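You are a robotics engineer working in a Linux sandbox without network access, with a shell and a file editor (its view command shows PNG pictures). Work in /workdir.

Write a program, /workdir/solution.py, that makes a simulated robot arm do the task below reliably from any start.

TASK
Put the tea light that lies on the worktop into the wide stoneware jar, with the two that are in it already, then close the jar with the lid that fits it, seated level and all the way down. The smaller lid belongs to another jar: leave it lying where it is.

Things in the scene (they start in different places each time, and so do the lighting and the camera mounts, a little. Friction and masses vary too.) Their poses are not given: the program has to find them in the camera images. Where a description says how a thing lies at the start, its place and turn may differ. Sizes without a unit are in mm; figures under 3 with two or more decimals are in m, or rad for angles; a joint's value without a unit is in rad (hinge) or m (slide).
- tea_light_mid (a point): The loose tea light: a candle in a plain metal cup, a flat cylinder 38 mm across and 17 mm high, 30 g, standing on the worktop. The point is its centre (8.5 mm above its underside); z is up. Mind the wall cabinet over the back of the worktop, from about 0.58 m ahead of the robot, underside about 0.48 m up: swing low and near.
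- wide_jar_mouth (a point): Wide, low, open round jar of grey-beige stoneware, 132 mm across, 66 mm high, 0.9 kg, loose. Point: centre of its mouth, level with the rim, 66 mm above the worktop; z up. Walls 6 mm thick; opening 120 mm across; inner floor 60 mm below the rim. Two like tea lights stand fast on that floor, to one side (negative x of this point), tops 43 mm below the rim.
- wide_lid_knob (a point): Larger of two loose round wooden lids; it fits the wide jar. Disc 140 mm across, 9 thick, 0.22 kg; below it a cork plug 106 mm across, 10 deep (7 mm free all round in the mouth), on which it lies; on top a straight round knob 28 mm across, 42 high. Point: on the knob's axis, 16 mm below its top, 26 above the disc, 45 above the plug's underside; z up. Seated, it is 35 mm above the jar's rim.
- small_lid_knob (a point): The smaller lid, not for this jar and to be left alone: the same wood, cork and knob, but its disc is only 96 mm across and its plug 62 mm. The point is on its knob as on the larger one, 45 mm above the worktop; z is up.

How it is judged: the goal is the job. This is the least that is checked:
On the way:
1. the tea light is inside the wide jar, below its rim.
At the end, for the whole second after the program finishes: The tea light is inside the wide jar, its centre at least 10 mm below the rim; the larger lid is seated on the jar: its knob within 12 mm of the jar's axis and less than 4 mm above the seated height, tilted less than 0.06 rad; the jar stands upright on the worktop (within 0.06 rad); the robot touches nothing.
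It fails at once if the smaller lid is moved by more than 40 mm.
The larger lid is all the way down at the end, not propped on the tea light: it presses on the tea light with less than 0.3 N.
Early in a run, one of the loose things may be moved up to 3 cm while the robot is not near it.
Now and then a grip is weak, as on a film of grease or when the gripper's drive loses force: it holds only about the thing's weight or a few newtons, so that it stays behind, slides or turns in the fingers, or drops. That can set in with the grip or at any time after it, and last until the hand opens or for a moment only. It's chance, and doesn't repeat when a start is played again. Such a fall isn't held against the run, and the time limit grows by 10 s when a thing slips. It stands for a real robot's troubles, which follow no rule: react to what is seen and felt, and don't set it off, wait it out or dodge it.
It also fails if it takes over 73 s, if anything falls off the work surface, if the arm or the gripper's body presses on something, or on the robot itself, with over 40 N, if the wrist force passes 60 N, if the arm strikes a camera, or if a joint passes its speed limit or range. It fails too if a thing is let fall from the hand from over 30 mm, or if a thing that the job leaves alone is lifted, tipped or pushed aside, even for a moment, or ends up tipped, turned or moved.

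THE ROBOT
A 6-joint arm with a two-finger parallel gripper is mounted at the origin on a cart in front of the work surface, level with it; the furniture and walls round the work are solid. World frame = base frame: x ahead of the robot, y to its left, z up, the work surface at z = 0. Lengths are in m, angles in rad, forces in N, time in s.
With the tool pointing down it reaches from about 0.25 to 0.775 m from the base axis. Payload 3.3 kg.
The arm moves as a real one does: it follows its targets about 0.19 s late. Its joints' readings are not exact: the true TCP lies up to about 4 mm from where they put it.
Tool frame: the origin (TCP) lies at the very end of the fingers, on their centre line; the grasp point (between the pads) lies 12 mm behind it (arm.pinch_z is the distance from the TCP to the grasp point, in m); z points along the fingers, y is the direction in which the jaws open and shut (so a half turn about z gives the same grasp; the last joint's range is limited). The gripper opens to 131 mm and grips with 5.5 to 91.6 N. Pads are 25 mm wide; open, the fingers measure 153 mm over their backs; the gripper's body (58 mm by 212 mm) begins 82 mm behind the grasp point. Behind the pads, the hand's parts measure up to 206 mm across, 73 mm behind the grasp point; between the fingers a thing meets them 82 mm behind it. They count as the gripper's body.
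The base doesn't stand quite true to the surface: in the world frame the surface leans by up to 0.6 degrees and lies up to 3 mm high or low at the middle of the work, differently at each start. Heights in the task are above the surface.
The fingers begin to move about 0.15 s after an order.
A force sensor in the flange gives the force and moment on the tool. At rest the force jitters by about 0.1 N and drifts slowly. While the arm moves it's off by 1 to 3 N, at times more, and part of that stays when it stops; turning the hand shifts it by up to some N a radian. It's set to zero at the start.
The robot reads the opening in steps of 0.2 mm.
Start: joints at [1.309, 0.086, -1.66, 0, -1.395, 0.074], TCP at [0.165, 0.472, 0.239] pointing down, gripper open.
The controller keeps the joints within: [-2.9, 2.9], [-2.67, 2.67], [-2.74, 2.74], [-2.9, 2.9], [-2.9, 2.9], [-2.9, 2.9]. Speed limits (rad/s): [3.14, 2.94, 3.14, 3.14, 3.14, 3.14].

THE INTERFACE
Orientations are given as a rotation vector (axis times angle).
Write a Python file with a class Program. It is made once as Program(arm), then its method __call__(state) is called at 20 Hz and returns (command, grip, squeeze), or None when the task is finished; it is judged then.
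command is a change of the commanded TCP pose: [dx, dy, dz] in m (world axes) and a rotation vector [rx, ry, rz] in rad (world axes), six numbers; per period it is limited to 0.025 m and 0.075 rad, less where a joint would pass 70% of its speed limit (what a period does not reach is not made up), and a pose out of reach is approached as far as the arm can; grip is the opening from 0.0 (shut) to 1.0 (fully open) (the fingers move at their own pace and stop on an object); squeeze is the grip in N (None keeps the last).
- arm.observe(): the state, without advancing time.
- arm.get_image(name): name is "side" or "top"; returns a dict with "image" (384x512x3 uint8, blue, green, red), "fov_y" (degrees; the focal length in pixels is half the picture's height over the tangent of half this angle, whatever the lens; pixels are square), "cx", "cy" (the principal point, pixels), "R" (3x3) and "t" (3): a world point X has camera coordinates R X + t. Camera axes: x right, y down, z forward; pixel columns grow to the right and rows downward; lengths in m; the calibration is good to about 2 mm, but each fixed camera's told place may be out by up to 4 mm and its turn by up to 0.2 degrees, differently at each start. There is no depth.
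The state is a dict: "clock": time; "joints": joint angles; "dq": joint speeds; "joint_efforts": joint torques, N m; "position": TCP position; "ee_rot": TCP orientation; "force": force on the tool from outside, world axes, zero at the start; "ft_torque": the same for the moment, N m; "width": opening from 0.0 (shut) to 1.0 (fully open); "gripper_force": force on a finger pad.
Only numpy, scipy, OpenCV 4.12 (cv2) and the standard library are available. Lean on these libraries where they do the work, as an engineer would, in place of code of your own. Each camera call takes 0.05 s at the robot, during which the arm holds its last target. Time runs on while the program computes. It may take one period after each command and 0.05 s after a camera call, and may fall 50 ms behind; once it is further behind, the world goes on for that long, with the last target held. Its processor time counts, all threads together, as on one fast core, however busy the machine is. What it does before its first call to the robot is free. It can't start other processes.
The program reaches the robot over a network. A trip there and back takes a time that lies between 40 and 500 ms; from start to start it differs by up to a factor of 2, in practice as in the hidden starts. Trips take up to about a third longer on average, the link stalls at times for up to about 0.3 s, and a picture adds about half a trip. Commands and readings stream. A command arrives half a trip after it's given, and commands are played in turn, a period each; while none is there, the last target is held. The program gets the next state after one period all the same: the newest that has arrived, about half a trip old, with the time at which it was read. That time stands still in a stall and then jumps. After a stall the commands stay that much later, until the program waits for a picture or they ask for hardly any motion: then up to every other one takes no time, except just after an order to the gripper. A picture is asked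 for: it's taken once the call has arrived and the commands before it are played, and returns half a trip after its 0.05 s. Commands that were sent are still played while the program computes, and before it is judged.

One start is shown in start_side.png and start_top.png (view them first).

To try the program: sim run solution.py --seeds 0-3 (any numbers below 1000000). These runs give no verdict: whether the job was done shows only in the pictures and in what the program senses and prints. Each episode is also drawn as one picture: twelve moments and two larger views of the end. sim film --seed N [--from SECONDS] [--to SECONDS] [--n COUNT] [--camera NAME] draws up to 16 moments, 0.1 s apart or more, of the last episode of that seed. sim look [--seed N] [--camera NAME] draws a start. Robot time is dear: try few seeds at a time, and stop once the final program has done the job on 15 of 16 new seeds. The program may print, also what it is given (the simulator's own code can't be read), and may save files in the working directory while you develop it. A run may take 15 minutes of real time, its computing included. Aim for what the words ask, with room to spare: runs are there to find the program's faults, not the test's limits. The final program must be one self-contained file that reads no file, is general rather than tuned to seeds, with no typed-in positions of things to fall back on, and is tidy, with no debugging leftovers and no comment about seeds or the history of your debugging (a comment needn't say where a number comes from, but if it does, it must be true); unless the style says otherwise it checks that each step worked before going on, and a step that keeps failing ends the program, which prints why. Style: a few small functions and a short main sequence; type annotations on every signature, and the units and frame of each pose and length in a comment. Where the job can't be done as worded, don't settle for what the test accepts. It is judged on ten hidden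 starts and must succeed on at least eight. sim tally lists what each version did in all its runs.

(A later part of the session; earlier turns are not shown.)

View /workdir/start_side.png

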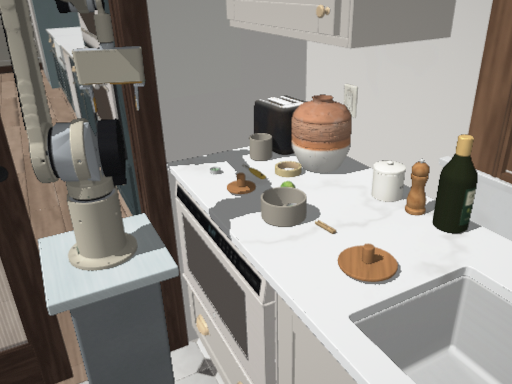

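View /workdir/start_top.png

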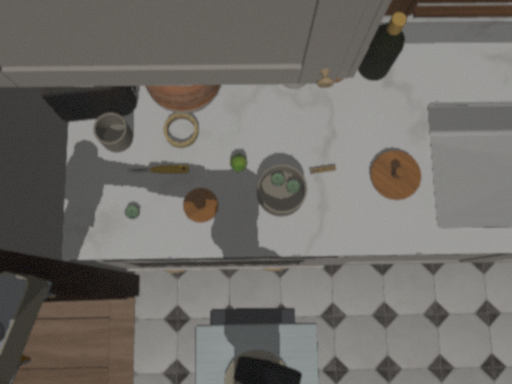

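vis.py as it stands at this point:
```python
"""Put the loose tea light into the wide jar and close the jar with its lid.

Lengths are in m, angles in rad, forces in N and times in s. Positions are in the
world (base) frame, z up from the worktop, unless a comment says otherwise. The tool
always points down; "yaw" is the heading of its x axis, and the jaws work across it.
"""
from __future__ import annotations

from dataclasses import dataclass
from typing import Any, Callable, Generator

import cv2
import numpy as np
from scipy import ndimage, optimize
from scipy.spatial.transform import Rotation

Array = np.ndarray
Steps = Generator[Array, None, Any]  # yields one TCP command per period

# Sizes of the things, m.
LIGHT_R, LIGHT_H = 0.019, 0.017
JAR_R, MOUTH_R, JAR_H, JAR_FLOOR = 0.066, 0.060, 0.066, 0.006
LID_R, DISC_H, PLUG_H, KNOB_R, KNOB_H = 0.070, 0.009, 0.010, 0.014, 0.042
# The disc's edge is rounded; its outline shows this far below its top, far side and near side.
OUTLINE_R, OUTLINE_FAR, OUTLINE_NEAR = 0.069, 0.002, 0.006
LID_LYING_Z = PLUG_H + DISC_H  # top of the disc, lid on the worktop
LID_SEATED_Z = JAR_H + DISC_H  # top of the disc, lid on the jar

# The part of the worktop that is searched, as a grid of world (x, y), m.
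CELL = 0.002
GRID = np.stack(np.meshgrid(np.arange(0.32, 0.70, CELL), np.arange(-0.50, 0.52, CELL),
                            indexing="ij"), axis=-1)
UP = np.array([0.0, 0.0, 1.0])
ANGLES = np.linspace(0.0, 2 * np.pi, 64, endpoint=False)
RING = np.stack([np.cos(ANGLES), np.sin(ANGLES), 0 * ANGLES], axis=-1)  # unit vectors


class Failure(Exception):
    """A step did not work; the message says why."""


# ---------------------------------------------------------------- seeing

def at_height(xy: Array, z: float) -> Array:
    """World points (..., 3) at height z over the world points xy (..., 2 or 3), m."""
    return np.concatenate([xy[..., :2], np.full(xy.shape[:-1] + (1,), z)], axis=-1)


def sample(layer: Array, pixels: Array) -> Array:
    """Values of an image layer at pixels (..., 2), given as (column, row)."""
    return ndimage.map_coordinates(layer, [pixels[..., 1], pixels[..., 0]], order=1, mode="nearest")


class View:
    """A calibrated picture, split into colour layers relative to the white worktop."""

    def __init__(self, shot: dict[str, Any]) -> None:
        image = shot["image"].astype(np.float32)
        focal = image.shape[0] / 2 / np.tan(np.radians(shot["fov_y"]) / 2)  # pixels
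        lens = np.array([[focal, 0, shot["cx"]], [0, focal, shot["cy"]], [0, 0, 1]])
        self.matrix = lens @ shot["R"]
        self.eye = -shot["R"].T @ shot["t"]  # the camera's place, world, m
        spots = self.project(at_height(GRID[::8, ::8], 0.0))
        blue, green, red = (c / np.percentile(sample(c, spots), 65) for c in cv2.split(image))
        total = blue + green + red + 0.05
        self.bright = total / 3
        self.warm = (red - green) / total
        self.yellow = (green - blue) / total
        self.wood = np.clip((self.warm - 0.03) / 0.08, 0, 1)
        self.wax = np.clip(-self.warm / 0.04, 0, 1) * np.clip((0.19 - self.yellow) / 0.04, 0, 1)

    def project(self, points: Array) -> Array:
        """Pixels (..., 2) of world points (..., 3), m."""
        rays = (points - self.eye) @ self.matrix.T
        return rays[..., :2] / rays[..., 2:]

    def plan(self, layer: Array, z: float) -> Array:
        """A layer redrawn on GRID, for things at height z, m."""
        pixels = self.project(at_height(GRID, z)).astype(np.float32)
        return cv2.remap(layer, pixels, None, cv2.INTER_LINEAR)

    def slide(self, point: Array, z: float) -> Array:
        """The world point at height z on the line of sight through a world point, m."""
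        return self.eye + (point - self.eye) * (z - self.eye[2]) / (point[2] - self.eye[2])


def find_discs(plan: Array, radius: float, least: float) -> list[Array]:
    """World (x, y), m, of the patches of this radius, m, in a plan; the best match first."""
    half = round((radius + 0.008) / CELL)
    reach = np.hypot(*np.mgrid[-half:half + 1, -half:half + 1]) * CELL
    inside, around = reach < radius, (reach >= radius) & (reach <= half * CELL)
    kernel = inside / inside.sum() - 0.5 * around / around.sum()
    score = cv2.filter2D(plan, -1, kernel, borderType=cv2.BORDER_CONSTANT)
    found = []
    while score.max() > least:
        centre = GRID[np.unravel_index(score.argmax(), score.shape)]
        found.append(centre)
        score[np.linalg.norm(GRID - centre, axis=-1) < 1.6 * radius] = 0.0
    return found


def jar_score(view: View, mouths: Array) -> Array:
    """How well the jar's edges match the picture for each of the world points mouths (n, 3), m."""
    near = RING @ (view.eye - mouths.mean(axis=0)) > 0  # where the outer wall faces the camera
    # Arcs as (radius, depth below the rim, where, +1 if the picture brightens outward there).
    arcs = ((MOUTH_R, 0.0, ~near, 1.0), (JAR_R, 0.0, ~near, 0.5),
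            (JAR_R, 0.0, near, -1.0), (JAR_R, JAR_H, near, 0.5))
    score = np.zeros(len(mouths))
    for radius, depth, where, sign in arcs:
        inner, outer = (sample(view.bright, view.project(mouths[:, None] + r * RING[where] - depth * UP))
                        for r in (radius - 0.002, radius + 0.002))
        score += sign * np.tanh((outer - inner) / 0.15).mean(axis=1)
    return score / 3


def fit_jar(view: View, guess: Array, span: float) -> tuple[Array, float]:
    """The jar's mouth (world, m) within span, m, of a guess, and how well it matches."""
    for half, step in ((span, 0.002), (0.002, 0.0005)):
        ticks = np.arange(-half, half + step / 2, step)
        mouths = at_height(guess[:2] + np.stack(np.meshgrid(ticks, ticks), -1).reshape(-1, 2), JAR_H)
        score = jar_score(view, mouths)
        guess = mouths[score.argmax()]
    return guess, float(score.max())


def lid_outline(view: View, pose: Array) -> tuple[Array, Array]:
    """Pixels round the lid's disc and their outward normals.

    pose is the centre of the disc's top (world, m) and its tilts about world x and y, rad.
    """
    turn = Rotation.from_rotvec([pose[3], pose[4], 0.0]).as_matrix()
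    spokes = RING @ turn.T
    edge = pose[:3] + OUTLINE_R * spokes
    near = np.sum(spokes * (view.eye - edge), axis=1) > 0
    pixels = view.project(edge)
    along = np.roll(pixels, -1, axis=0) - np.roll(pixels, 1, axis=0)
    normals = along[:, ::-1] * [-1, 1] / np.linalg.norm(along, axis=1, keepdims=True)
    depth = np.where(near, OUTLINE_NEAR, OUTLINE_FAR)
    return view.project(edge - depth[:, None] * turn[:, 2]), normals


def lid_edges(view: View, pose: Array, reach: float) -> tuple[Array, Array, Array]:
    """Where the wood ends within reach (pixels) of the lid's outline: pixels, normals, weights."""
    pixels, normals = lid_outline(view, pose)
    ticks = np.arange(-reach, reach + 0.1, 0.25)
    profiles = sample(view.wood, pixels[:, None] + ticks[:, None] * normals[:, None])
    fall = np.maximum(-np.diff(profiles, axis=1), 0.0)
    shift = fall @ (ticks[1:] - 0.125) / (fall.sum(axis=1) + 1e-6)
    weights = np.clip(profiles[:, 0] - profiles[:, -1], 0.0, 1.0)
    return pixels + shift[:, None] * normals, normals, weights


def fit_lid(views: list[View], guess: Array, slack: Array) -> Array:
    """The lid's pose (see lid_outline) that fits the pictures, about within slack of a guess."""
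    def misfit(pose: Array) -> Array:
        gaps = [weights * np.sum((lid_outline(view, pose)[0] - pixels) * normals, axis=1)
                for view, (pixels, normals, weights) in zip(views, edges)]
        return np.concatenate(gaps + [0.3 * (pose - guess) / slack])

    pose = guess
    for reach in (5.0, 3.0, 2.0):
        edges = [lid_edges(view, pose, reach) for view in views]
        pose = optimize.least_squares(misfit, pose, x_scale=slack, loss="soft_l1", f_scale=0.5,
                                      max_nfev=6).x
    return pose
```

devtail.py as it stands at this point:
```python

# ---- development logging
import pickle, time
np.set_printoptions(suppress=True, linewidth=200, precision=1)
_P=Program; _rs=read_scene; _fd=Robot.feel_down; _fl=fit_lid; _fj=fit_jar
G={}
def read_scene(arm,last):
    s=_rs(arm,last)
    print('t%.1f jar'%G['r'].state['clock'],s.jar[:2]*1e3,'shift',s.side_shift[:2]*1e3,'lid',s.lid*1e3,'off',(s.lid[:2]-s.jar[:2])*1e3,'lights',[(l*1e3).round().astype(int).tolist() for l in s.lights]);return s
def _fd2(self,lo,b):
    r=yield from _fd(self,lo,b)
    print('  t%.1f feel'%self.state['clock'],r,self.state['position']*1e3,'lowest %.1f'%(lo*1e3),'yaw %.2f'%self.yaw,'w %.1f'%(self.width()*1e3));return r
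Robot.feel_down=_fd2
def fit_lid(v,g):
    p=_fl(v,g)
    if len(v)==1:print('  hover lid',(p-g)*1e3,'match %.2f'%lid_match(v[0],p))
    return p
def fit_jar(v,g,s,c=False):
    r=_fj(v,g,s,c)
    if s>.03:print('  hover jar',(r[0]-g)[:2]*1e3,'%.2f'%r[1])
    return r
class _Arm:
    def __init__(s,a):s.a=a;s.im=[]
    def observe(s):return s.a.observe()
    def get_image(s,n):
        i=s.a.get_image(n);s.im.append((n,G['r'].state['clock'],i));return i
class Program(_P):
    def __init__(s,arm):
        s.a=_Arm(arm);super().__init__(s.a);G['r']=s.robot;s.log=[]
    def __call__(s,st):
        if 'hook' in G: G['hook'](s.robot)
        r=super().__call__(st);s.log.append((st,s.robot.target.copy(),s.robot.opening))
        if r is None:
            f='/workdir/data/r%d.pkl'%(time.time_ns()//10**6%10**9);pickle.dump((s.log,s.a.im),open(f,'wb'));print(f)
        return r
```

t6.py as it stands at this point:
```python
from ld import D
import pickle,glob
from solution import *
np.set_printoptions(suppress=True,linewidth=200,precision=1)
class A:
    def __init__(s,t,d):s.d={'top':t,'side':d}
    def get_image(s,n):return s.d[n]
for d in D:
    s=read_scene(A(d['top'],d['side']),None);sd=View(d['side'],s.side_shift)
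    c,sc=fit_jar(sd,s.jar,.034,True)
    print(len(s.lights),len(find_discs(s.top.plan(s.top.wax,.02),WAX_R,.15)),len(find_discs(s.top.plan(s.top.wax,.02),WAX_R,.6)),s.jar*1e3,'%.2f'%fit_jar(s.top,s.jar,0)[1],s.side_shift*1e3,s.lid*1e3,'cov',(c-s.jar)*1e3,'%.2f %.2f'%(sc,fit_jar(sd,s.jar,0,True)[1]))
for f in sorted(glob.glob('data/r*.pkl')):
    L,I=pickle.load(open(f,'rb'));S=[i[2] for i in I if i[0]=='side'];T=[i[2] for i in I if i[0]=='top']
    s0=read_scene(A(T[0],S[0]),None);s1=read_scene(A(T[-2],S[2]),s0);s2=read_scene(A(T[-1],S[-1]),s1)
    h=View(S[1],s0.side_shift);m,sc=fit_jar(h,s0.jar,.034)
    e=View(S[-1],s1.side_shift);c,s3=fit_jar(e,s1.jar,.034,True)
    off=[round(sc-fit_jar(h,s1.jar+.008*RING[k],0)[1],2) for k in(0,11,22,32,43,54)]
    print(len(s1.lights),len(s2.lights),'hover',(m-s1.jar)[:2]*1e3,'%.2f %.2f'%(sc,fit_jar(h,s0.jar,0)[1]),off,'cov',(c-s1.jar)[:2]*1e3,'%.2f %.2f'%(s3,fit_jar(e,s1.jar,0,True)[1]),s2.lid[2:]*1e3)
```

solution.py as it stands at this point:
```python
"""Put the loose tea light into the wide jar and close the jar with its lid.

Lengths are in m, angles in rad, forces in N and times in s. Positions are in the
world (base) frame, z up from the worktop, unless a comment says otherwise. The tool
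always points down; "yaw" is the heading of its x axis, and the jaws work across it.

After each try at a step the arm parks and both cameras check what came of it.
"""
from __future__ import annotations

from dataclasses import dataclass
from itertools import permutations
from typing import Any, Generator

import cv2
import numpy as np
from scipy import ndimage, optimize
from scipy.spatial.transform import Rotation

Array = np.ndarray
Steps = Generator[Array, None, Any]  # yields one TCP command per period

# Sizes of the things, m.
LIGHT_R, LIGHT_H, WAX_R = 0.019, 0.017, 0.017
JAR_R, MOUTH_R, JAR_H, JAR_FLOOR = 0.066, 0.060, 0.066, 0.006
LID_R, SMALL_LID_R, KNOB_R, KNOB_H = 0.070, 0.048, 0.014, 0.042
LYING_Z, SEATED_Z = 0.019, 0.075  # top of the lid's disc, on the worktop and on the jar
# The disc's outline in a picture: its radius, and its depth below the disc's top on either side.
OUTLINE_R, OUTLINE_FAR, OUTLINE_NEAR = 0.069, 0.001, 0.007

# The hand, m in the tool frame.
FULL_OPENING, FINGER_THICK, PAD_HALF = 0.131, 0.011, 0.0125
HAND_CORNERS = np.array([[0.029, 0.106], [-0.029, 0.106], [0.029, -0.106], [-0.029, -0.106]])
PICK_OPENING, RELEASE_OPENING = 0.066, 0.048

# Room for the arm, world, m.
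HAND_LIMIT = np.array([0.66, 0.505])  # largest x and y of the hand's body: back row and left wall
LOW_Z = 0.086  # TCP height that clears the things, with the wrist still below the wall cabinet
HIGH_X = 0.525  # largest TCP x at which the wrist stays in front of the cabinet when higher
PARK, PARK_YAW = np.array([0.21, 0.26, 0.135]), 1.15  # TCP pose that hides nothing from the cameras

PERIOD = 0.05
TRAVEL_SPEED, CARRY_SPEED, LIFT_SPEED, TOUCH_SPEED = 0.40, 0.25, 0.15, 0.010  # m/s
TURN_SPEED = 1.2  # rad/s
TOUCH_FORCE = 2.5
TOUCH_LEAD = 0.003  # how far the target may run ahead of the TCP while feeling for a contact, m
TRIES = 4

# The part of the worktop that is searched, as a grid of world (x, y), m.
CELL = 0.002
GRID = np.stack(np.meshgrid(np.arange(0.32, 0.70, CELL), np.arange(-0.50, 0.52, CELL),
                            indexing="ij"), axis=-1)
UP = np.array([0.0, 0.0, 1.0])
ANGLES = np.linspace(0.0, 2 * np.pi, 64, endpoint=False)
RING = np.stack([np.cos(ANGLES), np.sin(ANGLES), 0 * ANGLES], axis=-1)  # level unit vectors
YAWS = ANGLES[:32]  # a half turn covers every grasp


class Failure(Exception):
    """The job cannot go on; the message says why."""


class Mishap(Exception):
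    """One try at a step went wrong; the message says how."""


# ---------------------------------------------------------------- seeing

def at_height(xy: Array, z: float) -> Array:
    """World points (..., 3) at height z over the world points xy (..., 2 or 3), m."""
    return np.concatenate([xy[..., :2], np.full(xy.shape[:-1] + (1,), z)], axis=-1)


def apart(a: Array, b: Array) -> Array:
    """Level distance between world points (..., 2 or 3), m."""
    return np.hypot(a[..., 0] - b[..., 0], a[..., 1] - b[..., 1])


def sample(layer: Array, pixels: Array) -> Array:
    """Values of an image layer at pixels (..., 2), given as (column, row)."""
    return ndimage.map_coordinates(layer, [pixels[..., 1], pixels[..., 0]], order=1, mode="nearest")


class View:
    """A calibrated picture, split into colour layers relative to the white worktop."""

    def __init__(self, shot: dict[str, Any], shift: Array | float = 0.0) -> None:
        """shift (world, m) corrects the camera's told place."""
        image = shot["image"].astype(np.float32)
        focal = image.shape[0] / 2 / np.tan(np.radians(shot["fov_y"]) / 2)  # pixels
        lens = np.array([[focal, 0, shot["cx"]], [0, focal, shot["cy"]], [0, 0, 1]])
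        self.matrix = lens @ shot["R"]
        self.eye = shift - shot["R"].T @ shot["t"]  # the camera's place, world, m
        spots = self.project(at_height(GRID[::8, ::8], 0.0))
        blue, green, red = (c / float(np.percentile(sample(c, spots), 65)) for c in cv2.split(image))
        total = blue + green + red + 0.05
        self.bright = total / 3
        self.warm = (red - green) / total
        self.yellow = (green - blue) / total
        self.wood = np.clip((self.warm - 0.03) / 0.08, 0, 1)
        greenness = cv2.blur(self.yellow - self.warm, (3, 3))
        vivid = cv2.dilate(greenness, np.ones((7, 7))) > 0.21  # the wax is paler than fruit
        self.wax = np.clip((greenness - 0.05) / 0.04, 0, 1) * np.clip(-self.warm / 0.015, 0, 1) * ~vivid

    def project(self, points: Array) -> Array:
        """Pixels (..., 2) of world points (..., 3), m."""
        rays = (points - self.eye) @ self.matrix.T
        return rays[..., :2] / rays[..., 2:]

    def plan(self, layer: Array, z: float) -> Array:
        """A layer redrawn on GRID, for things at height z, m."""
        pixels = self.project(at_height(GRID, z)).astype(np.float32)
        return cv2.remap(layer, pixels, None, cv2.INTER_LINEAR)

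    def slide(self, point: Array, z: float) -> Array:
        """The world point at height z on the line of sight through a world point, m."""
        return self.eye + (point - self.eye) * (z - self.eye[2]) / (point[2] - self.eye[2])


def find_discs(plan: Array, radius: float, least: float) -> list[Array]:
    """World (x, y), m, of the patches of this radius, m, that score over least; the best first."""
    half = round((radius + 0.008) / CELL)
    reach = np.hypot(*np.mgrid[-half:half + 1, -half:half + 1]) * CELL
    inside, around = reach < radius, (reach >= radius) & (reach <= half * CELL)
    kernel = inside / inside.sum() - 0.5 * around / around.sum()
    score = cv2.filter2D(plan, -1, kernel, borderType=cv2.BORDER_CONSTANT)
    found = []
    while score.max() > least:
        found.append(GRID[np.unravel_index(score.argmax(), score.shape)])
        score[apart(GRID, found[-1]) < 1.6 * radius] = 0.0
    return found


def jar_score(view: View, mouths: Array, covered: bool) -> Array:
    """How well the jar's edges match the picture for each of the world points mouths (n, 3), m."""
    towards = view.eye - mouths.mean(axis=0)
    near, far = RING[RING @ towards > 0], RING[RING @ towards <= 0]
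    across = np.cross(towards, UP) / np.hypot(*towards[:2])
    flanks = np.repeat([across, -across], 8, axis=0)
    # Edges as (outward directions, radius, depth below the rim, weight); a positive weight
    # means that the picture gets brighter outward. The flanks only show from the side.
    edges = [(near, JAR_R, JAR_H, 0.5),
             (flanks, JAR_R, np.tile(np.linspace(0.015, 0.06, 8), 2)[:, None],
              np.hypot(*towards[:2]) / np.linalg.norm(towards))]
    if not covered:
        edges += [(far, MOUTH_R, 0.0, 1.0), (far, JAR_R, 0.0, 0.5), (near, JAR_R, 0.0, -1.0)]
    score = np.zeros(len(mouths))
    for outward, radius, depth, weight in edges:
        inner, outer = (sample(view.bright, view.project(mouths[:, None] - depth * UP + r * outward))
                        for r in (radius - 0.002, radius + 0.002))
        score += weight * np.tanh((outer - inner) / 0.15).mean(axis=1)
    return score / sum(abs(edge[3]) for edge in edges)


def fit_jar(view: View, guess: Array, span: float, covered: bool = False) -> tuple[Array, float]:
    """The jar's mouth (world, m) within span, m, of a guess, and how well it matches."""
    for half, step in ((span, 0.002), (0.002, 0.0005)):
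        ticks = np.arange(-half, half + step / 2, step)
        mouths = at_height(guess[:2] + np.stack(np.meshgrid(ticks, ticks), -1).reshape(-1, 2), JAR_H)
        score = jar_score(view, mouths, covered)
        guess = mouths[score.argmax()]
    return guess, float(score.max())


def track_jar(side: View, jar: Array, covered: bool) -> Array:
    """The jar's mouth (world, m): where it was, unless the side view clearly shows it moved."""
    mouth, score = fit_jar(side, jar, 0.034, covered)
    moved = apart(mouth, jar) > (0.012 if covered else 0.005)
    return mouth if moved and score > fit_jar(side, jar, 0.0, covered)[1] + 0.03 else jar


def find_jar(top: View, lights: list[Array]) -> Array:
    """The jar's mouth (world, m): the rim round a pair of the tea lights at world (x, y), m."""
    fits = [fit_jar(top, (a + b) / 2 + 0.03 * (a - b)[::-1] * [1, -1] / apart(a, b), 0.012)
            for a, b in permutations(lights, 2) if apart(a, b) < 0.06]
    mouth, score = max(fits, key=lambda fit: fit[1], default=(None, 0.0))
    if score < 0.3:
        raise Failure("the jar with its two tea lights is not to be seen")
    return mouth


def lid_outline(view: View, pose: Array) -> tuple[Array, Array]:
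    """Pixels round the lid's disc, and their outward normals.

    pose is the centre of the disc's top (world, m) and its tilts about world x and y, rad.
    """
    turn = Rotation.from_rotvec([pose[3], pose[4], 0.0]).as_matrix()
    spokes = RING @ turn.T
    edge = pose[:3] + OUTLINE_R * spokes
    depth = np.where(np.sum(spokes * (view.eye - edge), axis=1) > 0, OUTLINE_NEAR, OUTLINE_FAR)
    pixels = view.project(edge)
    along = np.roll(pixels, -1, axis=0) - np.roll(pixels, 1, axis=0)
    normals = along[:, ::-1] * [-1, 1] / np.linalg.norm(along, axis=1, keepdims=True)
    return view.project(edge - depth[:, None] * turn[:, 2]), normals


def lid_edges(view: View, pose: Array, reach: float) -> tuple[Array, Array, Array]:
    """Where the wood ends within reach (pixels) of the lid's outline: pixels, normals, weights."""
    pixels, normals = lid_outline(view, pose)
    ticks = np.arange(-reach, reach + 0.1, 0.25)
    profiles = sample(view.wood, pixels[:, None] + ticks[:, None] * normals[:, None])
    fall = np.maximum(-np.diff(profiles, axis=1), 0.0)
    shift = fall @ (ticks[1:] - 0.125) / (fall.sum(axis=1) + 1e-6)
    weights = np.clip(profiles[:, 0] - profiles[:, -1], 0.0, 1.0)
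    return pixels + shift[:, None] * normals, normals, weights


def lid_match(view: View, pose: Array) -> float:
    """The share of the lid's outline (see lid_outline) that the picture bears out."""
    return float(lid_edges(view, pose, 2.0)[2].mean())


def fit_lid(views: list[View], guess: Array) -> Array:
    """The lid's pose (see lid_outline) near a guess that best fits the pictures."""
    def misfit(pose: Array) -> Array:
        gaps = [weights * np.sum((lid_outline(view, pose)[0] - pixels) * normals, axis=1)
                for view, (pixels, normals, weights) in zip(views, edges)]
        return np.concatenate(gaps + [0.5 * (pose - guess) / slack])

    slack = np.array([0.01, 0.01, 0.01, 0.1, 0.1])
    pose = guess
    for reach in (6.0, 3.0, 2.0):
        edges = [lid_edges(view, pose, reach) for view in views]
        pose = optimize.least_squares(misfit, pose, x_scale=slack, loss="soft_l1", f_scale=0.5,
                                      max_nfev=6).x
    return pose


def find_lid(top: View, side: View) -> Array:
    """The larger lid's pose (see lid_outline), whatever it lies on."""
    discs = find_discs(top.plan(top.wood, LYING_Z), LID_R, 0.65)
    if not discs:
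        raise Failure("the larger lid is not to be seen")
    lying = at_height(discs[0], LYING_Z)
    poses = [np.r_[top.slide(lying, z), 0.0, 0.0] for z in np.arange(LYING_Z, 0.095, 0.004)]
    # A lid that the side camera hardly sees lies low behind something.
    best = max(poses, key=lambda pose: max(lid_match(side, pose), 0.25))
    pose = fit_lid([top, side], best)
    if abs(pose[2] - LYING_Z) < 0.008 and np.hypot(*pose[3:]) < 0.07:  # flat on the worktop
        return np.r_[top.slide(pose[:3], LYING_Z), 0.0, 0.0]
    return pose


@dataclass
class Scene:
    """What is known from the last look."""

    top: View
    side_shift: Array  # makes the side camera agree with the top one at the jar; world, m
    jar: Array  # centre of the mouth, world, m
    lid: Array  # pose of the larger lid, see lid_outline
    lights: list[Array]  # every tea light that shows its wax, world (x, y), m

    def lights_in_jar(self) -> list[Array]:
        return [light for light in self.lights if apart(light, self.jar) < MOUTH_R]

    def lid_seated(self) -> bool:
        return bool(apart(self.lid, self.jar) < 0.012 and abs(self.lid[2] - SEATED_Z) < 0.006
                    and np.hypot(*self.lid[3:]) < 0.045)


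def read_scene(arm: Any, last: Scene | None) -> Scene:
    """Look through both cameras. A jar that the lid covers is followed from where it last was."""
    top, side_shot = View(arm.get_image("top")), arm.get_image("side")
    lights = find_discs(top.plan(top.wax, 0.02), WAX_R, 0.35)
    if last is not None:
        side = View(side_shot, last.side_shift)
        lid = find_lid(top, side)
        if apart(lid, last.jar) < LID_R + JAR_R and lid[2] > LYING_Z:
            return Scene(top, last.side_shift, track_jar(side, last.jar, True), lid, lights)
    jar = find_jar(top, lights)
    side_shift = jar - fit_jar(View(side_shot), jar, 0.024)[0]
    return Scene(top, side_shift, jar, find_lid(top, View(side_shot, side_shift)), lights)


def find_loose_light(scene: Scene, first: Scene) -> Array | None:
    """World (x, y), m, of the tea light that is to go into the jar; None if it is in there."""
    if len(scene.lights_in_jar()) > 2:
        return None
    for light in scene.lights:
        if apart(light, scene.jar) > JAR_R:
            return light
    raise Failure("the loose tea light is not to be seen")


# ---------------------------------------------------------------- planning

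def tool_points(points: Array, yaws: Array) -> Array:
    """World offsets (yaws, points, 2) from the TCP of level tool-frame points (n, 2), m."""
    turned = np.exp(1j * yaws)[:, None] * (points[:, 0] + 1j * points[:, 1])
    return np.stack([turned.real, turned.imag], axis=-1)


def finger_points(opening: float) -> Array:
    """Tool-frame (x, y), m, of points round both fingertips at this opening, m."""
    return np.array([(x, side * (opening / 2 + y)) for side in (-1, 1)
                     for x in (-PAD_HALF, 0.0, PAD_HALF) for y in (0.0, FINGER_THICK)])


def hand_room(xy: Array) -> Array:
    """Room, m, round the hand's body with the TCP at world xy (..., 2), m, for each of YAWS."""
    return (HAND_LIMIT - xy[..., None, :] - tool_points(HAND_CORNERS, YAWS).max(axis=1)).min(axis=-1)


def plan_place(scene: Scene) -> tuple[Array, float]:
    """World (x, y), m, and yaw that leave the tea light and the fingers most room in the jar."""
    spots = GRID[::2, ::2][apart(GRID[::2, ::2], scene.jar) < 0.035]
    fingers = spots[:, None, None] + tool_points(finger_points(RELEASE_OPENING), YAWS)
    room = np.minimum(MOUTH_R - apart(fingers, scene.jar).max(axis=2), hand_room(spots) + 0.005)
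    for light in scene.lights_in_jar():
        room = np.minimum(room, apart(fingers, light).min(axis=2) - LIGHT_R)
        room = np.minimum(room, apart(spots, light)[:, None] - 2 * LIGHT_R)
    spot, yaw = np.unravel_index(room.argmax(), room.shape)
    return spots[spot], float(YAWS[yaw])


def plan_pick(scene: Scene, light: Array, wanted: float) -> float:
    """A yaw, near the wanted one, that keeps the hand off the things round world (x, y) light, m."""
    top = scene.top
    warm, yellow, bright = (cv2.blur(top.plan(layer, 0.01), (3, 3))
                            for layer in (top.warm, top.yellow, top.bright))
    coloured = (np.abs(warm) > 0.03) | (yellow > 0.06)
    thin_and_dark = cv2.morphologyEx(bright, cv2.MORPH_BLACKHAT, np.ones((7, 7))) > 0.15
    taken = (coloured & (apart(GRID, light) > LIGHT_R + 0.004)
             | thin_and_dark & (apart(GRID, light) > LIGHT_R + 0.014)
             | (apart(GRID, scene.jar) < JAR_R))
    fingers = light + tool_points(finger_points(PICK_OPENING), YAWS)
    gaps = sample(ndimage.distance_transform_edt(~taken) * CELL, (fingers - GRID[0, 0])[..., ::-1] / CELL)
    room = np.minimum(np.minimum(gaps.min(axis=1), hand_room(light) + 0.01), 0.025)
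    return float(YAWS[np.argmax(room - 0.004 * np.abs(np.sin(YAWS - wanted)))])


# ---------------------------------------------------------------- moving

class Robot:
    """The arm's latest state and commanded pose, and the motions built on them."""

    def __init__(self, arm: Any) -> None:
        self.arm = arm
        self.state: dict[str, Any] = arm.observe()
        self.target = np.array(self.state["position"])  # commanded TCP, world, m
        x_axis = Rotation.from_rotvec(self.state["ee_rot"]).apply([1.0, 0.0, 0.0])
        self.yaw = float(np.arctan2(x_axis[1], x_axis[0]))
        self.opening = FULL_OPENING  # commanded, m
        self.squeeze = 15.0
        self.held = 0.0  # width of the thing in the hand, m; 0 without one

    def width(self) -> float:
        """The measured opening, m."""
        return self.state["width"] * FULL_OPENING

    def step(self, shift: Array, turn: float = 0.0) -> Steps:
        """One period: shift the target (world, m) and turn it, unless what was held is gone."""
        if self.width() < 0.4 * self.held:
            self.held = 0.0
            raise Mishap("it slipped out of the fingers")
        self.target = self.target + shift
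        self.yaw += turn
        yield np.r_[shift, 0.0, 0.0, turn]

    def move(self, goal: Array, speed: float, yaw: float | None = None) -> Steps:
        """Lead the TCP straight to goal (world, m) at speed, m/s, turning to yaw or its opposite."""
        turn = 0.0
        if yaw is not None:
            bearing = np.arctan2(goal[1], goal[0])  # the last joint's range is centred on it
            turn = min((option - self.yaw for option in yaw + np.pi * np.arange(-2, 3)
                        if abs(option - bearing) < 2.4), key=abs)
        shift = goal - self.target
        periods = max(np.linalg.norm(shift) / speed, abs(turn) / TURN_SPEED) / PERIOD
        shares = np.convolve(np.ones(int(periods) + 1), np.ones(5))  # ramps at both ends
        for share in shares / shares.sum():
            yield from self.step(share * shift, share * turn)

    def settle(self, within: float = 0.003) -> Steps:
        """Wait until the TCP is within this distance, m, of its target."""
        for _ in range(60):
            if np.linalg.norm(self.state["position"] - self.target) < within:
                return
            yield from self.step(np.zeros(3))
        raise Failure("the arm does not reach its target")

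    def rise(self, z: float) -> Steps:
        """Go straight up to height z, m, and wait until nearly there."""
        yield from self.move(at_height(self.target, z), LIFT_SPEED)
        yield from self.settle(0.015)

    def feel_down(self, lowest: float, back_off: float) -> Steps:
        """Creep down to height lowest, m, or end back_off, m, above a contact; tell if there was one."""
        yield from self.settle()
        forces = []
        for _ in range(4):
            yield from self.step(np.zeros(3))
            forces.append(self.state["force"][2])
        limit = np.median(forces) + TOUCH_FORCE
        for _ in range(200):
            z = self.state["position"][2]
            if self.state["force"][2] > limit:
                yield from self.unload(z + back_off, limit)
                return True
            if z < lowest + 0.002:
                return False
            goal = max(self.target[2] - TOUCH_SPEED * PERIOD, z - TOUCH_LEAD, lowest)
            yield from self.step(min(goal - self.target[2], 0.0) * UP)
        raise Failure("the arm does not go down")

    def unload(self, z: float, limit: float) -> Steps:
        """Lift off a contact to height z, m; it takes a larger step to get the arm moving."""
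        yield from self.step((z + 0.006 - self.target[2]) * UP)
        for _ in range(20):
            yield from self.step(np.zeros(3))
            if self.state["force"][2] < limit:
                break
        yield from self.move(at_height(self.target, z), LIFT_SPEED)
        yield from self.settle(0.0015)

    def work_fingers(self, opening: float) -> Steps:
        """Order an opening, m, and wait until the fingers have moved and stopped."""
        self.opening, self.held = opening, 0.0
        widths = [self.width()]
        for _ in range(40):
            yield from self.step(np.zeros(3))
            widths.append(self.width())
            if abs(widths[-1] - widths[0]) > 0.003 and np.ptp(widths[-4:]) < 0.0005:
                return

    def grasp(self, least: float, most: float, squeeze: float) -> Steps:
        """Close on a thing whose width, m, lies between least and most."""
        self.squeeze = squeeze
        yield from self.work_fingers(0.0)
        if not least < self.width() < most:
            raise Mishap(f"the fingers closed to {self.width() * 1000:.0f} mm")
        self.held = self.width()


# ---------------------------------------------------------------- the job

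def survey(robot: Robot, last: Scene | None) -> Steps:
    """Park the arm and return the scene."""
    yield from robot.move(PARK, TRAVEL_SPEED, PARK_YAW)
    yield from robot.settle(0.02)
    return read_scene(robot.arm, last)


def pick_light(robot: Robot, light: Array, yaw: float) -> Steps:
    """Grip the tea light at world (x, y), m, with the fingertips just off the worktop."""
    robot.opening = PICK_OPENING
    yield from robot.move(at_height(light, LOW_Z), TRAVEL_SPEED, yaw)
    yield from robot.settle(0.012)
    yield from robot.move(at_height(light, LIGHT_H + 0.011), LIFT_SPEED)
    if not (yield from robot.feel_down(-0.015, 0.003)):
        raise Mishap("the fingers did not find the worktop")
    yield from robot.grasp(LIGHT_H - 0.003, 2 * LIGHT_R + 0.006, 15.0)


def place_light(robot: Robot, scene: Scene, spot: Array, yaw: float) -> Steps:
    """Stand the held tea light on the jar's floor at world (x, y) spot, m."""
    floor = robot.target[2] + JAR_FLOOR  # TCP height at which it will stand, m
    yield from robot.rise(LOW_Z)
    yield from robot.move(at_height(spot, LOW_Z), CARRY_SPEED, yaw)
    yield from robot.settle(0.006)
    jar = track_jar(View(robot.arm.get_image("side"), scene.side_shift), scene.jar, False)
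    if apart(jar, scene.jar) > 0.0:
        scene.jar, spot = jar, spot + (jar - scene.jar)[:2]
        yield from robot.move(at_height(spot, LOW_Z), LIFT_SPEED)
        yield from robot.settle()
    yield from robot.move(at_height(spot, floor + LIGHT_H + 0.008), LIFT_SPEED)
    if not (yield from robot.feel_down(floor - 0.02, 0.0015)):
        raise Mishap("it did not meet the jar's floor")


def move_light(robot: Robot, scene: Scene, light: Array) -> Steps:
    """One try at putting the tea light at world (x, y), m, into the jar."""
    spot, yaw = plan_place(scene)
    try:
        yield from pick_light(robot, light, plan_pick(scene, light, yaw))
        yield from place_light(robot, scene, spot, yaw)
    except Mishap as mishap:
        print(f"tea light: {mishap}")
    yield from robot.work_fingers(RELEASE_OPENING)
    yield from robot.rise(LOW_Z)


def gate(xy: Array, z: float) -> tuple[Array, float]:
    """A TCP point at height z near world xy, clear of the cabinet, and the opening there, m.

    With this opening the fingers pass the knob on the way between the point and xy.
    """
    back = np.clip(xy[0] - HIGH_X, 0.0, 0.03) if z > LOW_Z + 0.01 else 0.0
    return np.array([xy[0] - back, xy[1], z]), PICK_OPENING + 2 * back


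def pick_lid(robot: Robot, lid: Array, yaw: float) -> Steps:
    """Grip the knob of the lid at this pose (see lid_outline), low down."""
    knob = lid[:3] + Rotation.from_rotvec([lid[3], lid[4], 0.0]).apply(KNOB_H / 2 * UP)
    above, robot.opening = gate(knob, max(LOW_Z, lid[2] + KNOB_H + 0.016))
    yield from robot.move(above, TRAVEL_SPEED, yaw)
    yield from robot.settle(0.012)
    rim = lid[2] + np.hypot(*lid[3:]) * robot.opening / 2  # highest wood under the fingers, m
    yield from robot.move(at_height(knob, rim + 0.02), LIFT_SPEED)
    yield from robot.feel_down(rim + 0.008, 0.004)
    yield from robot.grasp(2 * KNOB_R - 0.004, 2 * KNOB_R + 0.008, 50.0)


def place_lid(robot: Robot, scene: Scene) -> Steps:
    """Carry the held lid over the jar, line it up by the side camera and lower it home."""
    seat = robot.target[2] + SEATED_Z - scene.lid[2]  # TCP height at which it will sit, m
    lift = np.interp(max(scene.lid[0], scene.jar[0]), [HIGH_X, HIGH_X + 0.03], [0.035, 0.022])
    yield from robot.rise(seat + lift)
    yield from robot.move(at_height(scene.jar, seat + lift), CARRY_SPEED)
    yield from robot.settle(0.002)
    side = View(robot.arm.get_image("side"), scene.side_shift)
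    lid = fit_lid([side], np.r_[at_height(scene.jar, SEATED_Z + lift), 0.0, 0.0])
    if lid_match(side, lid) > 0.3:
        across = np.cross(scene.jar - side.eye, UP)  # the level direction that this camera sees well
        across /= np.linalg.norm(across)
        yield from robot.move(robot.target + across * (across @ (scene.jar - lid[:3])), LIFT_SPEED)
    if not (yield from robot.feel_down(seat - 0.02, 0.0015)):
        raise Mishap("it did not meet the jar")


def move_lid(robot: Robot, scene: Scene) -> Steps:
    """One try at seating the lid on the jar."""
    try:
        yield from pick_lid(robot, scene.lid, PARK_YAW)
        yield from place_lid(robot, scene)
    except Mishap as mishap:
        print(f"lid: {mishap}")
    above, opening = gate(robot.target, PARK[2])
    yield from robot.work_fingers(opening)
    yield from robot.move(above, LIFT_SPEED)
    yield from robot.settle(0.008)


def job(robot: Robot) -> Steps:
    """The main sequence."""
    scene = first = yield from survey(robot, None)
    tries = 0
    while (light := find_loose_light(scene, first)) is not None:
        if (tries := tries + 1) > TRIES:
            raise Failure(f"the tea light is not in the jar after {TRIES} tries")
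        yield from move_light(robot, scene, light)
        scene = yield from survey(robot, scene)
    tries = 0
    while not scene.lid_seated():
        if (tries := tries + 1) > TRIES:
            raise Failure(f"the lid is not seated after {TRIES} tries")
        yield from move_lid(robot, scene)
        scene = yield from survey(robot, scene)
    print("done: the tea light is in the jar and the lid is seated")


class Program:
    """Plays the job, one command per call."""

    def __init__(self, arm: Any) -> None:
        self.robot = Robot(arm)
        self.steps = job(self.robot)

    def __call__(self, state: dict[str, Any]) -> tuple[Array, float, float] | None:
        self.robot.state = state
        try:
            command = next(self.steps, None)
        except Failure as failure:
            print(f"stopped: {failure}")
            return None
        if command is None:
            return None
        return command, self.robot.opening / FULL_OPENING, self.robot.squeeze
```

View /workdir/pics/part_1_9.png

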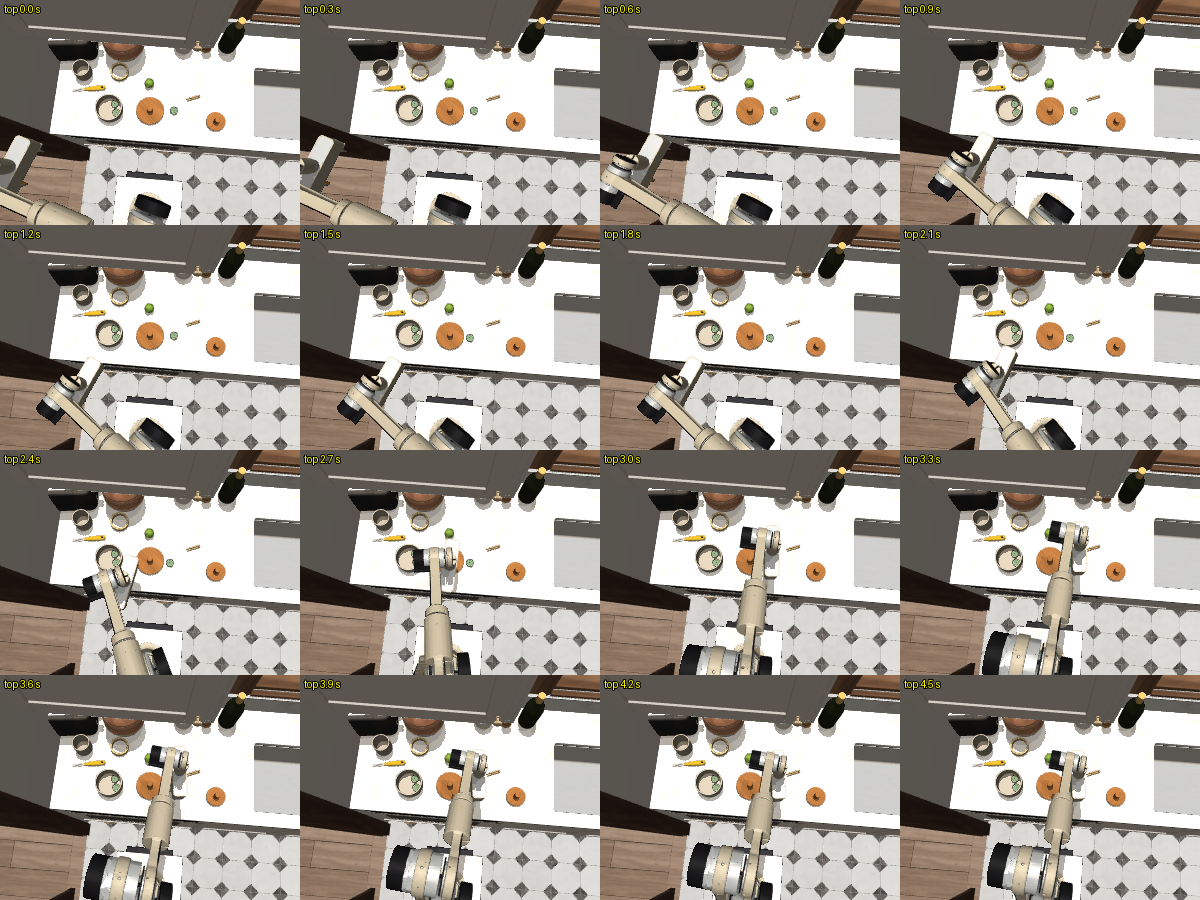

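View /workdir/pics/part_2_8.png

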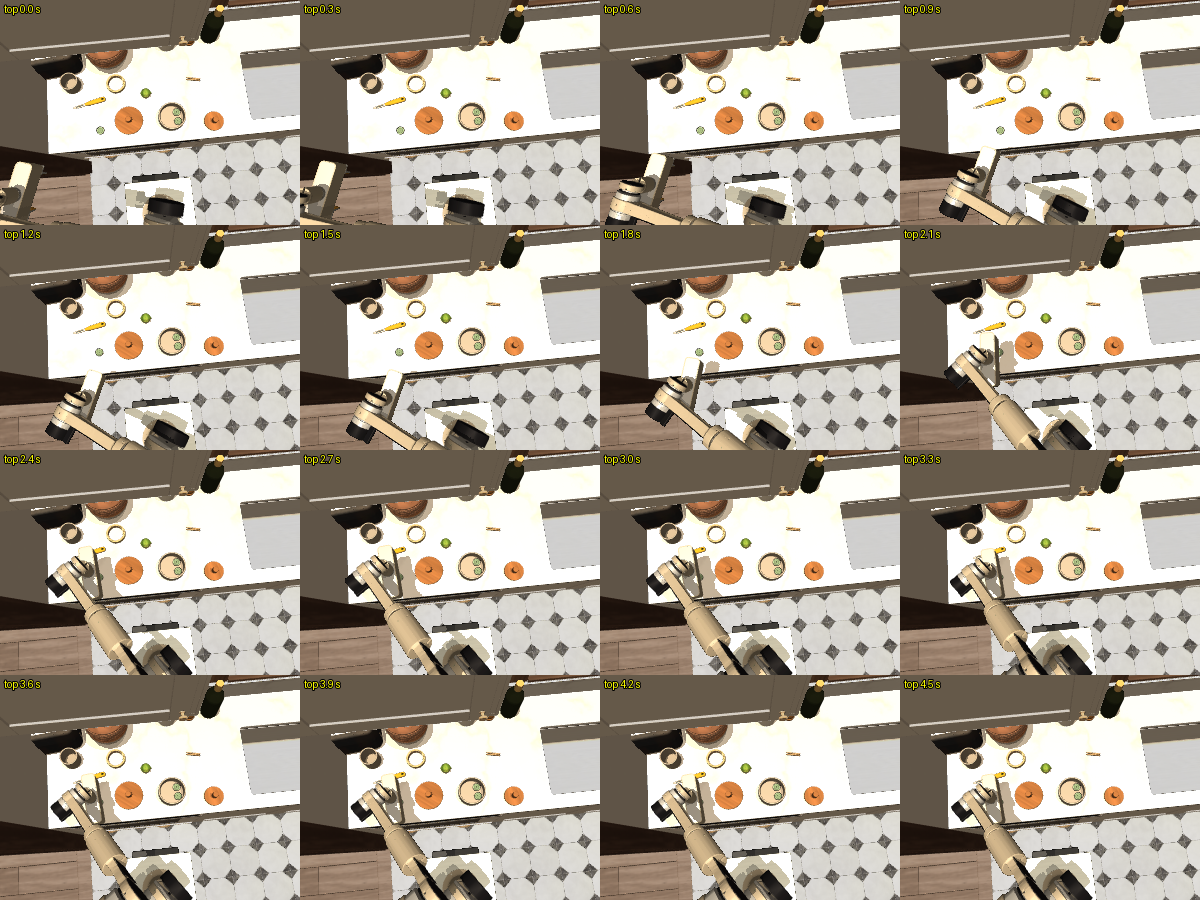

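```bash
cd /workdir; python3 - <<'E'
s=open('solution.py').read()
def rep(a,b):
    global s
    assert s.count(a)==1,(s.count(a),a)
    s=s.replace(a,b)
def between(a,b,new):
    global s
    i=s.index(a);j=s.index(b,i);s=s[:i]+new+s[j:]
rep("import ndimage, optimize","import ndimage, optimize, signal")
between("def jar_score","def find_jar",'''def jar_score(view: View, mouths: Array) -> Array:
    """How well the jar's edges match the picture for each of the world points mouths (n, 3), m."""
    towards = view.eye - mouths.mean(axis=0)
    near, far = RING[RING @ towards > 0], RING[RING @ towards <= 0]
    flanks = np.outer(np.repeat([1, -1], 8), view.across(mouths.mean(axis=0)))
    flank_depths = np.tile(np.linspace(0.015, 0.06, 8), 2)[:, None]
    slant = np.hypot(*towards[:2]) / np.linalg.norm(towards)  # the flanks hardly show from above
    # Edges as (outward directions, radius, depth below the rim, weight); a positive weight
    # means that the picture gets brighter outward.
    edges = ((far, MOUTH_R, 0.0, 1.0), (far, JAR_R, 0.0, 0.5), (near, JAR_R, 0.0, -1.0),
             (near, JAR_R, JAR_H, 0.5), (flanks, JAR_R, flank_depths, slant))
    score = np.zeros(len(mouths))
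    for outward, radius, depth, weight in edges:
        centres = mouths[:, None] - depth * UP
        inner, outer = (sample(view.bright, view.project(centres + r * outward))
                        for r in (radius - 0.002, radius + 0.002))
        score += weight * np.tanh((outer - inner) / 0.15).mean(axis=1)
    return score / (3 + slant)


def fit_jar(view: View, guess: Array, span: float) -> tuple[Array, float]:
    """The jar's mouth (world, m) within span, m, of a guess, and how well it matches."""
    for half, step in ((span, 0.002), (0.002, 0.0005)):
        ticks = np.arange(-half, half + step / 2, step)
        offsets = np.stack(np.meshgrid(ticks, ticks), axis=-1).reshape(-1, 2)
        mouths = at_height(guess[:2] + offsets, JAR_H)
        score = jar_score(view, mouths)
        guess = mouths[score.argmax()]
    return guess, float(score.max())


def jar_shift(side: View, jar: Array) -> Array:
    """How far (world, m) the jar's mouth has moved from jar; zero unless the view clearly shows it."""
    mouth, score = fit_jar(side, jar, 0.034)
    moved = apart(mouth, jar) > 0.005 and score > fit_jar(side, jar, 0.0)[1] + 0.03
    return mouth - jar if moved else np.zeros(3)


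''')
rep('''    def slide(self''','''    def across(self, point: Array) -> Array:
        """The level unit vector square to the line of sight to a world point, m."""
        return np.cross(point - self.eye, UP) / apart(point, self.eye)

    def slide(self''')
between("@dataclass","# ---------------------------------------------------------------- planning",'''@dataclass
class Scene:
    """What is known from a look with the arm parked."""

    top: View
    side: View
    jar: Array  # centre of the mouth, world, m
    lid: Array  # pose of the larger lid, see lid_outline
    lights: list[Array]  # every tea light that shows its wax, world (x, y), m

    def lights_in_jar(self) -> list[Array]:
        return [light for light in self.lights if apart(light, self.jar) < MOUTH_R]

    def lid_seated(self) -> bool:
        return bool(apart(self.lid, self.jar) < 0.011 and abs(self.lid[2] - SEATED_Z) < 0.006
                    and np.hypot(*self.lid[3:]) < 0.045)


def read_scene(arm: Any, last: Scene | None) -> Scene:
    """Look through both cameras. A jar that the lid covers is taken to be where it last was."""
    top, side = View(arm.get_image("top")), View(arm.get_image("side"))
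    lights = find_discs(top.plan(top.wax, 0.02), WAX_R, 0.35)
    if last is not None:
        side.eye = last.side.eye
        lid = find_lid(top, side)
        if apart(lid, last.jar) < LID_R + JAR_R and lid[2] > LYING_Z:
            return Scene(top, side, last.jar, lid, lights)
    jar = find_jar(top, lights)
    side.eye = side.eye + jar - fit_jar(side, jar, 0.024)[0]  # makes the cameras agree at the jar
    return Scene(top, side, jar, find_lid(top, side), lights)


def look_again(arm: Any, scene: Scene) -> View:
    """A new side view, calibrated like the scene's."""
    side = View(arm.get_image("side"))
    side.eye = scene.side.eye
    return side


def moved_near(scene: Scene, side: View, spot: Array) -> bool:
    """Whether a new side view shows that a thing near the world point spot, m, has been moved."""
    before, now = (view.plan(np.maximum(view.wood, view.wax), LIGHT_H) for view in (scene.side, side))
    new = (now > 0.5) & (cv2.dilate(before, np.ones((5, 5))) < 0.2) & (apart(GRID, spot) < 0.08)
    if new.sum() * CELL ** 2 > 1e-4:
        return True
    return bool(apart(spot, scene.jar) < 0.15 and jar_shift(side, scene.jar).any())


def find_upset_light(top: View, first: View) -> Array | None:
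    """World (x, y), m, of a tea light that hides its wax: a grey round that is new since first."""
    now, before = (cv2.GaussianBlur(view.plan(view.bright, LIGHT_H), (0, 0), 0.8) for view in (top, first))
    changed = (np.abs(now - before) > 0.04).astype(np.float32)
    slope_x, slope_y = np.gradient(now)
    edges = np.clip(np.hypot(slope_x, slope_y) / 0.015, 0, 1) * cv2.dilate(changed, np.ones((3, 3)))
    x, y = np.mgrid[-12:13, -12:13] * CELL
    rim, inside = np.abs(np.hypot(x, y) - LIGHT_R) < 0.003, np.hypot(x, y) < LIGHT_R
    # Angles are doubled so that an edge counts whichever side of it is the brighter.
    score = signal.fftconvolve(edges * np.exp(2j * np.arctan2(slope_y, slope_x)),
                               rim * np.exp(-2j * np.arctan2(y, x)) / rim.sum(), "same").real
    score += 0.2 * cv2.filter2D(changed, -1, inside / inside.sum())
    score[cv2.blur(top.plan(np.maximum(top.wood, top.wax), LIGHT_H), (9, 9)) > 0.3] = 0.0
    return GRID[np.unravel_index(score.argmax(), score.shape)] if score.max() > 0.25 else None


def find_loose_light(scene: Scene, first: Scene) -> Array | None:
    """World (x, y), m, of the tea light that is to go into the jar; None if it is in there."""
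    if len(scene.lights_in_jar()) > 2:
        return None
    loose = [light for light in scene.lights if apart(light, scene.jar) >= MOUTH_R]
    light = loose[0] if loose else find_upset_light(scene.top, first.top)
    if light is None:
        raise Failure("the loose tea light is not to be seen")
    return light if apart(light, scene.jar) >= MOUTH_R else None


''')
rep('''    def __init__(self, shot: dict[str, Any], shift: Array | float = 0.0) -> None:
        """shift (world, m) corrects the camera's told place."""
''','''    def __init__(self, shot: dict[str, Any]) -> None:
''')
rep('self.eye = shift - shot["R"].T','self.eye = -shot["R"].T')
rep('def plan_pick(','def free_yaw(')
rep('''

# ---------------------------------------------------------------- moving''','''

def plan_pick(scene: Scene, light: Array, wanted: float) -> tuple[Array, float]:
    """The middle of the underside (world, m) of the tea light seen at (x, y), and a yaw to grip it."""
    small_lids = find_discs(scene.top.plan(scene.top.wood, LYING_Z), SMALL_LID_R, 0.6)
    for centre, radius in [(scene.lid, LID_R)] + [(lid, SMALL_LID_R) for lid in small_lids]:
        if apart(light, centre) < radius:  # it has fallen onto a lid: keep the jaws off the knob
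            foot = scene.top.slide(at_height(light, LIGHT_H), LYING_Z + LIGHT_H) - LIGHT_H * UP
            return foot, float(np.arctan2(foot[1] - centre[1], foot[0] - centre[0]))
    return at_height(light, 0.0), free_yaw(scene, light, wanted)


# ---------------------------------------------------------------- moving''')
rep('''        self.held = 0.0  # width of the thing in the hand, m; 0 without one
''','''        self.held = 0.0  # width of the thing in the hand, m; 0 without one
        self.ground = 0.0  # TCP height at which the worktop was last felt, m
''')
between("def pick_light","def gate",'''def pick_light(robot: Robot, scene: Scene, foot: Array, yaw: float, recheck: bool) -> Steps:
    """Grip the tea light that stands at the world point foot, m, with the fingertips just above it."""
    robot.opening = PICK_OPENING
    yield from robot.move(at_height(foot, LOW_Z), TRAVEL_SPEED, yaw)
    yield from robot.settle(0.012)
    if recheck and moved_near(scene, look_again(robot.arm, scene), foot):
        raise Mishap("something has been moved since the last look")
    yield from robot.move(foot + (robot.ground + LIGHT_H + 0.011) * UP, LIFT_SPEED)
    if foot[2] > 0.0:  # a lid would tip if it were felt for
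        yield from robot.feel_down(robot.ground + foot[2] + 0.005, TIP_GAP)
    elif (yield from robot.feel_down(-0.015, TIP_GAP)):
        if robot.target[2] > LIGHT_H - 0.001:
            raise Mishap("a finger came down on something")
        robot.ground = robot.target[2] - TIP_GAP
    else:
        raise Mishap("the fingers did not find the worktop")
    yield from robot.grasp(LIGHT_H - 0.003, 2 * LIGHT_R + 0.006, 15.0)


def place_light(robot: Robot, scene: Scene, spot: Array, yaw: float) -> Steps:
    """Stand the held tea light on the jar's floor at world (x, y) spot, m."""
    floor = robot.ground + TIP_GAP + JAR_FLOOR  # TCP height at which it will stand, m
    yield from robot.rise(LOW_Z)
    yield from robot.move(at_height(spot, LOW_Z), CARRY_SPEED, yaw)
    yield from robot.settle(0.006)
    shift = jar_shift(look_again(robot.arm, scene), scene.jar)
    if shift.any():
        yield from robot.move(robot.target + shift, LIFT_SPEED)
        yield from robot.settle()
    yield from robot.move(at_height(robot.target, floor + LIGHT_H + 0.006), LIFT_SPEED)
    if not (yield from robot.feel_down(floor - 0.02, 0.0015)):
        raise Mishap("it did not meet the jar's floor")


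def move_light(robot: Robot, scene: Scene, light: Array, recheck: bool) -> Steps:
    """One try at putting the tea light at world (x, y), m, into the jar."""
    spot, yaw = plan_place(scene)
    try:
        yield from pick_light(robot, scene, *plan_pick(scene, light, yaw), recheck)
        yield from place_light(robot, scene, spot, yaw)
    except Mishap as mishap:
        print(f"tea light: {mishap}")
    if robot.opening < RELEASE_OPENING:
        yield from robot.work_fingers(RELEASE_OPENING)
    yield from robot.rise(LOW_Z)


''')
rep("TRIES = 4","TIP_GAP = 0.003  # of the fingertips over the worktop while gripping the tea light, m\nTRIES = 5")
rep("move_light(robot, scene, light)\n","move_light(robot, scene, light, recheck=tries == 1)\n")
between("def pick_lid","def move_lid",'''def on_lid_axis(lid: Array, height: float) -> Array:
    """The world point, m, at this height, m, over the disc of the lid (see lid_outline)."""
    return lid[:3] + Rotation.from_rotvec([lid[3], lid[4], 0.0]).apply(height * UP)


def pick_lid(robot: Robot, lid: Array) -> Steps:
    """Grip the knob of the lid at this pose (see lid_outline), low down."""
    knob = on_lid_axis(lid, KNOB_H / 2)
    above, robot.opening = gate(knob, max(LOW_Z, lid[2] + KNOB_H + 0.016))
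    yield from robot.move(above, TRAVEL_SPEED)
    yield from robot.settle(0.012)
    wood = lid[2] + np.hypot(*lid[3:]) * robot.opening / 2  # highest point under the fingers, m
    yield from robot.move(at_height(knob, wood + 0.02), LIFT_SPEED)
    yield from robot.feel_down(wood + 0.008, 0.004)
    yield from robot.grasp(2 * KNOB_R - 0.004, 2 * KNOB_R + 0.008, 50.0)


def place_lid(robot: Robot, scene: Scene) -> Steps:
    """Carry the held lid over the jar, line it up by the side camera and lower it home.

    Closing the jaws shifts the lid along them. At PARK_YAW that is across the side
    camera's line of sight, where this camera measures best.
    """
    # The TCP's place (world, m) when the plug is in the mouth.
    seat = robot.target + scene.jar - on_lid_axis(scene.lid, JAR_H - SEATED_Z)
    lift = np.interp(max(scene.lid[0], scene.jar[0]), [HIGH_X, HIGH_X + 0.03], [0.035, 0.022])
    yield from robot.rise(seat[2] + lift)
    yield from robot.move(seat + lift * UP, CARRY_SPEED)
    yield from robot.settle(0.002)
    side = look_again(robot.arm, scene)
    lid = fit_lid([side], np.r_[at_height(scene.jar, SEATED_Z + lift), 0.0, 0.0])
    if lid_match(side, lid) > 0.3:
        across = side.across(scene.jar)
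        yield from robot.move(robot.target + across * (across @ (scene.jar - lid[:3])), LIFT_SPEED)
    if not (yield from robot.feel_down(seat[2] - 0.02, 0.0015)):
        raise Mishap("it did not meet the jar")


''')
rep("pick_lid(robot, scene.lid, PARK_YAW)","pick_lid(robot, scene.lid)")
open('solution.py','w').write(s)
t=open('devtail.py').read()
t=t.replace("def fit_jar(v,g,s,c=False):\n    r=_fj(v,g,s,c)","def fit_jar(v,g,s):\n    r=_fj(v,g,s)").replace("'shift',s.side_shift[:2]*1e3,","")
t=t.replace("        if r is None:\n            f=","        if r is None or (st['clock']>72 and not G.get('saved')):\n            G['saved']=1;f=")
open('devtail.py','w').write(t)
E
cat > t7.py <<'E'
import pickle,glob,time
from solution import *
import solution
class A:
    def __init__(s,t,d):s.d={'top':t,'side':d}
    def get_image(s,n):return s.d[n]
src=open('solution.py').read().replace("    return GRID[np.unravel_index(score.argmax(), score.shape)] if score.max() > 0.25 else None","    return GRID[np.unravel_index(score.argmax(), score.shape)], score.max()")
exec(src[src.index("def find_upset_light"):src.index("def find_loose_light")])
for f in sorted(glob.glob('data/r*.pkl')):
    L,I=pickle.load(open(f,'rb'));P=[(I[k][2],I[k+1][2]) for k in range(len(I)-1) if I[k][0]=='top']
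    s0=read_scene(A(*P[0]),None)
    for p in P[1:]:
        t=time.process_time();r=find_upset_light(View(p[0]),s0.top)
        print(f,r[0].round(3),'%.2f'%r[1],'%.3f'%(time.process_time()-t),moved_near(s0,View(p[1]) if 0 else look_again(A(*p),s0),[l for l in s0.lights if apart(l,s0.jar)>.06][0]))
E
python3 t7.py
```

```text
data/r217230528.pkl [0.338 0.302] 0.41 0.026 False
data/r217230528.pkl [0.344 0.304] 0.44 0.026 False
data/r217230572.pkl [0.402 0.29 ] 0.39 0.022 False
data/r217230572.pkl [ 0.456 -0.182] 0.34 0.022 False
data/r217231076.pkl [0.506 0.102] 0.55 0.024 False
data/r217231076.pkl [0.454 0.058] 0.54 0.025 True
data/r217337353.pkl [0.412 0.356] 0.74 0.024 False
data/r217337353.pkl [0.538 0.154] 0.22 0.024 False
data/r217337353.pkl [ 0.542 -0.156] 0.24 0.025 True
data/r217337662.pkl [0.53  0.226] 0.91 0.024 False
data/r217337662.pkl [0.336 0.304] 0.43 0.027 False
data/r217337662.pkl [0.32 0.22] 0.39 0.022 True
data/r217338517.pkl [ 0.598 -0.358] 0.85 0.022 False
data/r217338517.pkl [ 0.592 -0.366] 0.52 0.022 False
data/r217338517.pkl [0.32 0.27] 0.35 0.021 False
data/r217340387.pkl [ 0.638 -0.164] 0.80 0.023 False
data/r217340387.pkl [0.51  0.378] 0.22 0.022 False
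data/r217340387.pkl [ 0.396 -0.166] 0.41 0.021 False
data/r217462185.pkl [0.32  0.198] 0.31 0.023 False
data/r217462185.pkl [0.378 0.002] 0.63 0.023 False
data/r217488571.pkl [0.322 0.302] 0.37 0.023 True
data/r217488571.pkl [0.322 0.3  ] 0.36 0.022 False
data/r217488571.pkl [0.322 0.298] 0.40 0.021 False
data/r217488571.pkl [0.322 0.3  ] 0.35 0.023 False
```

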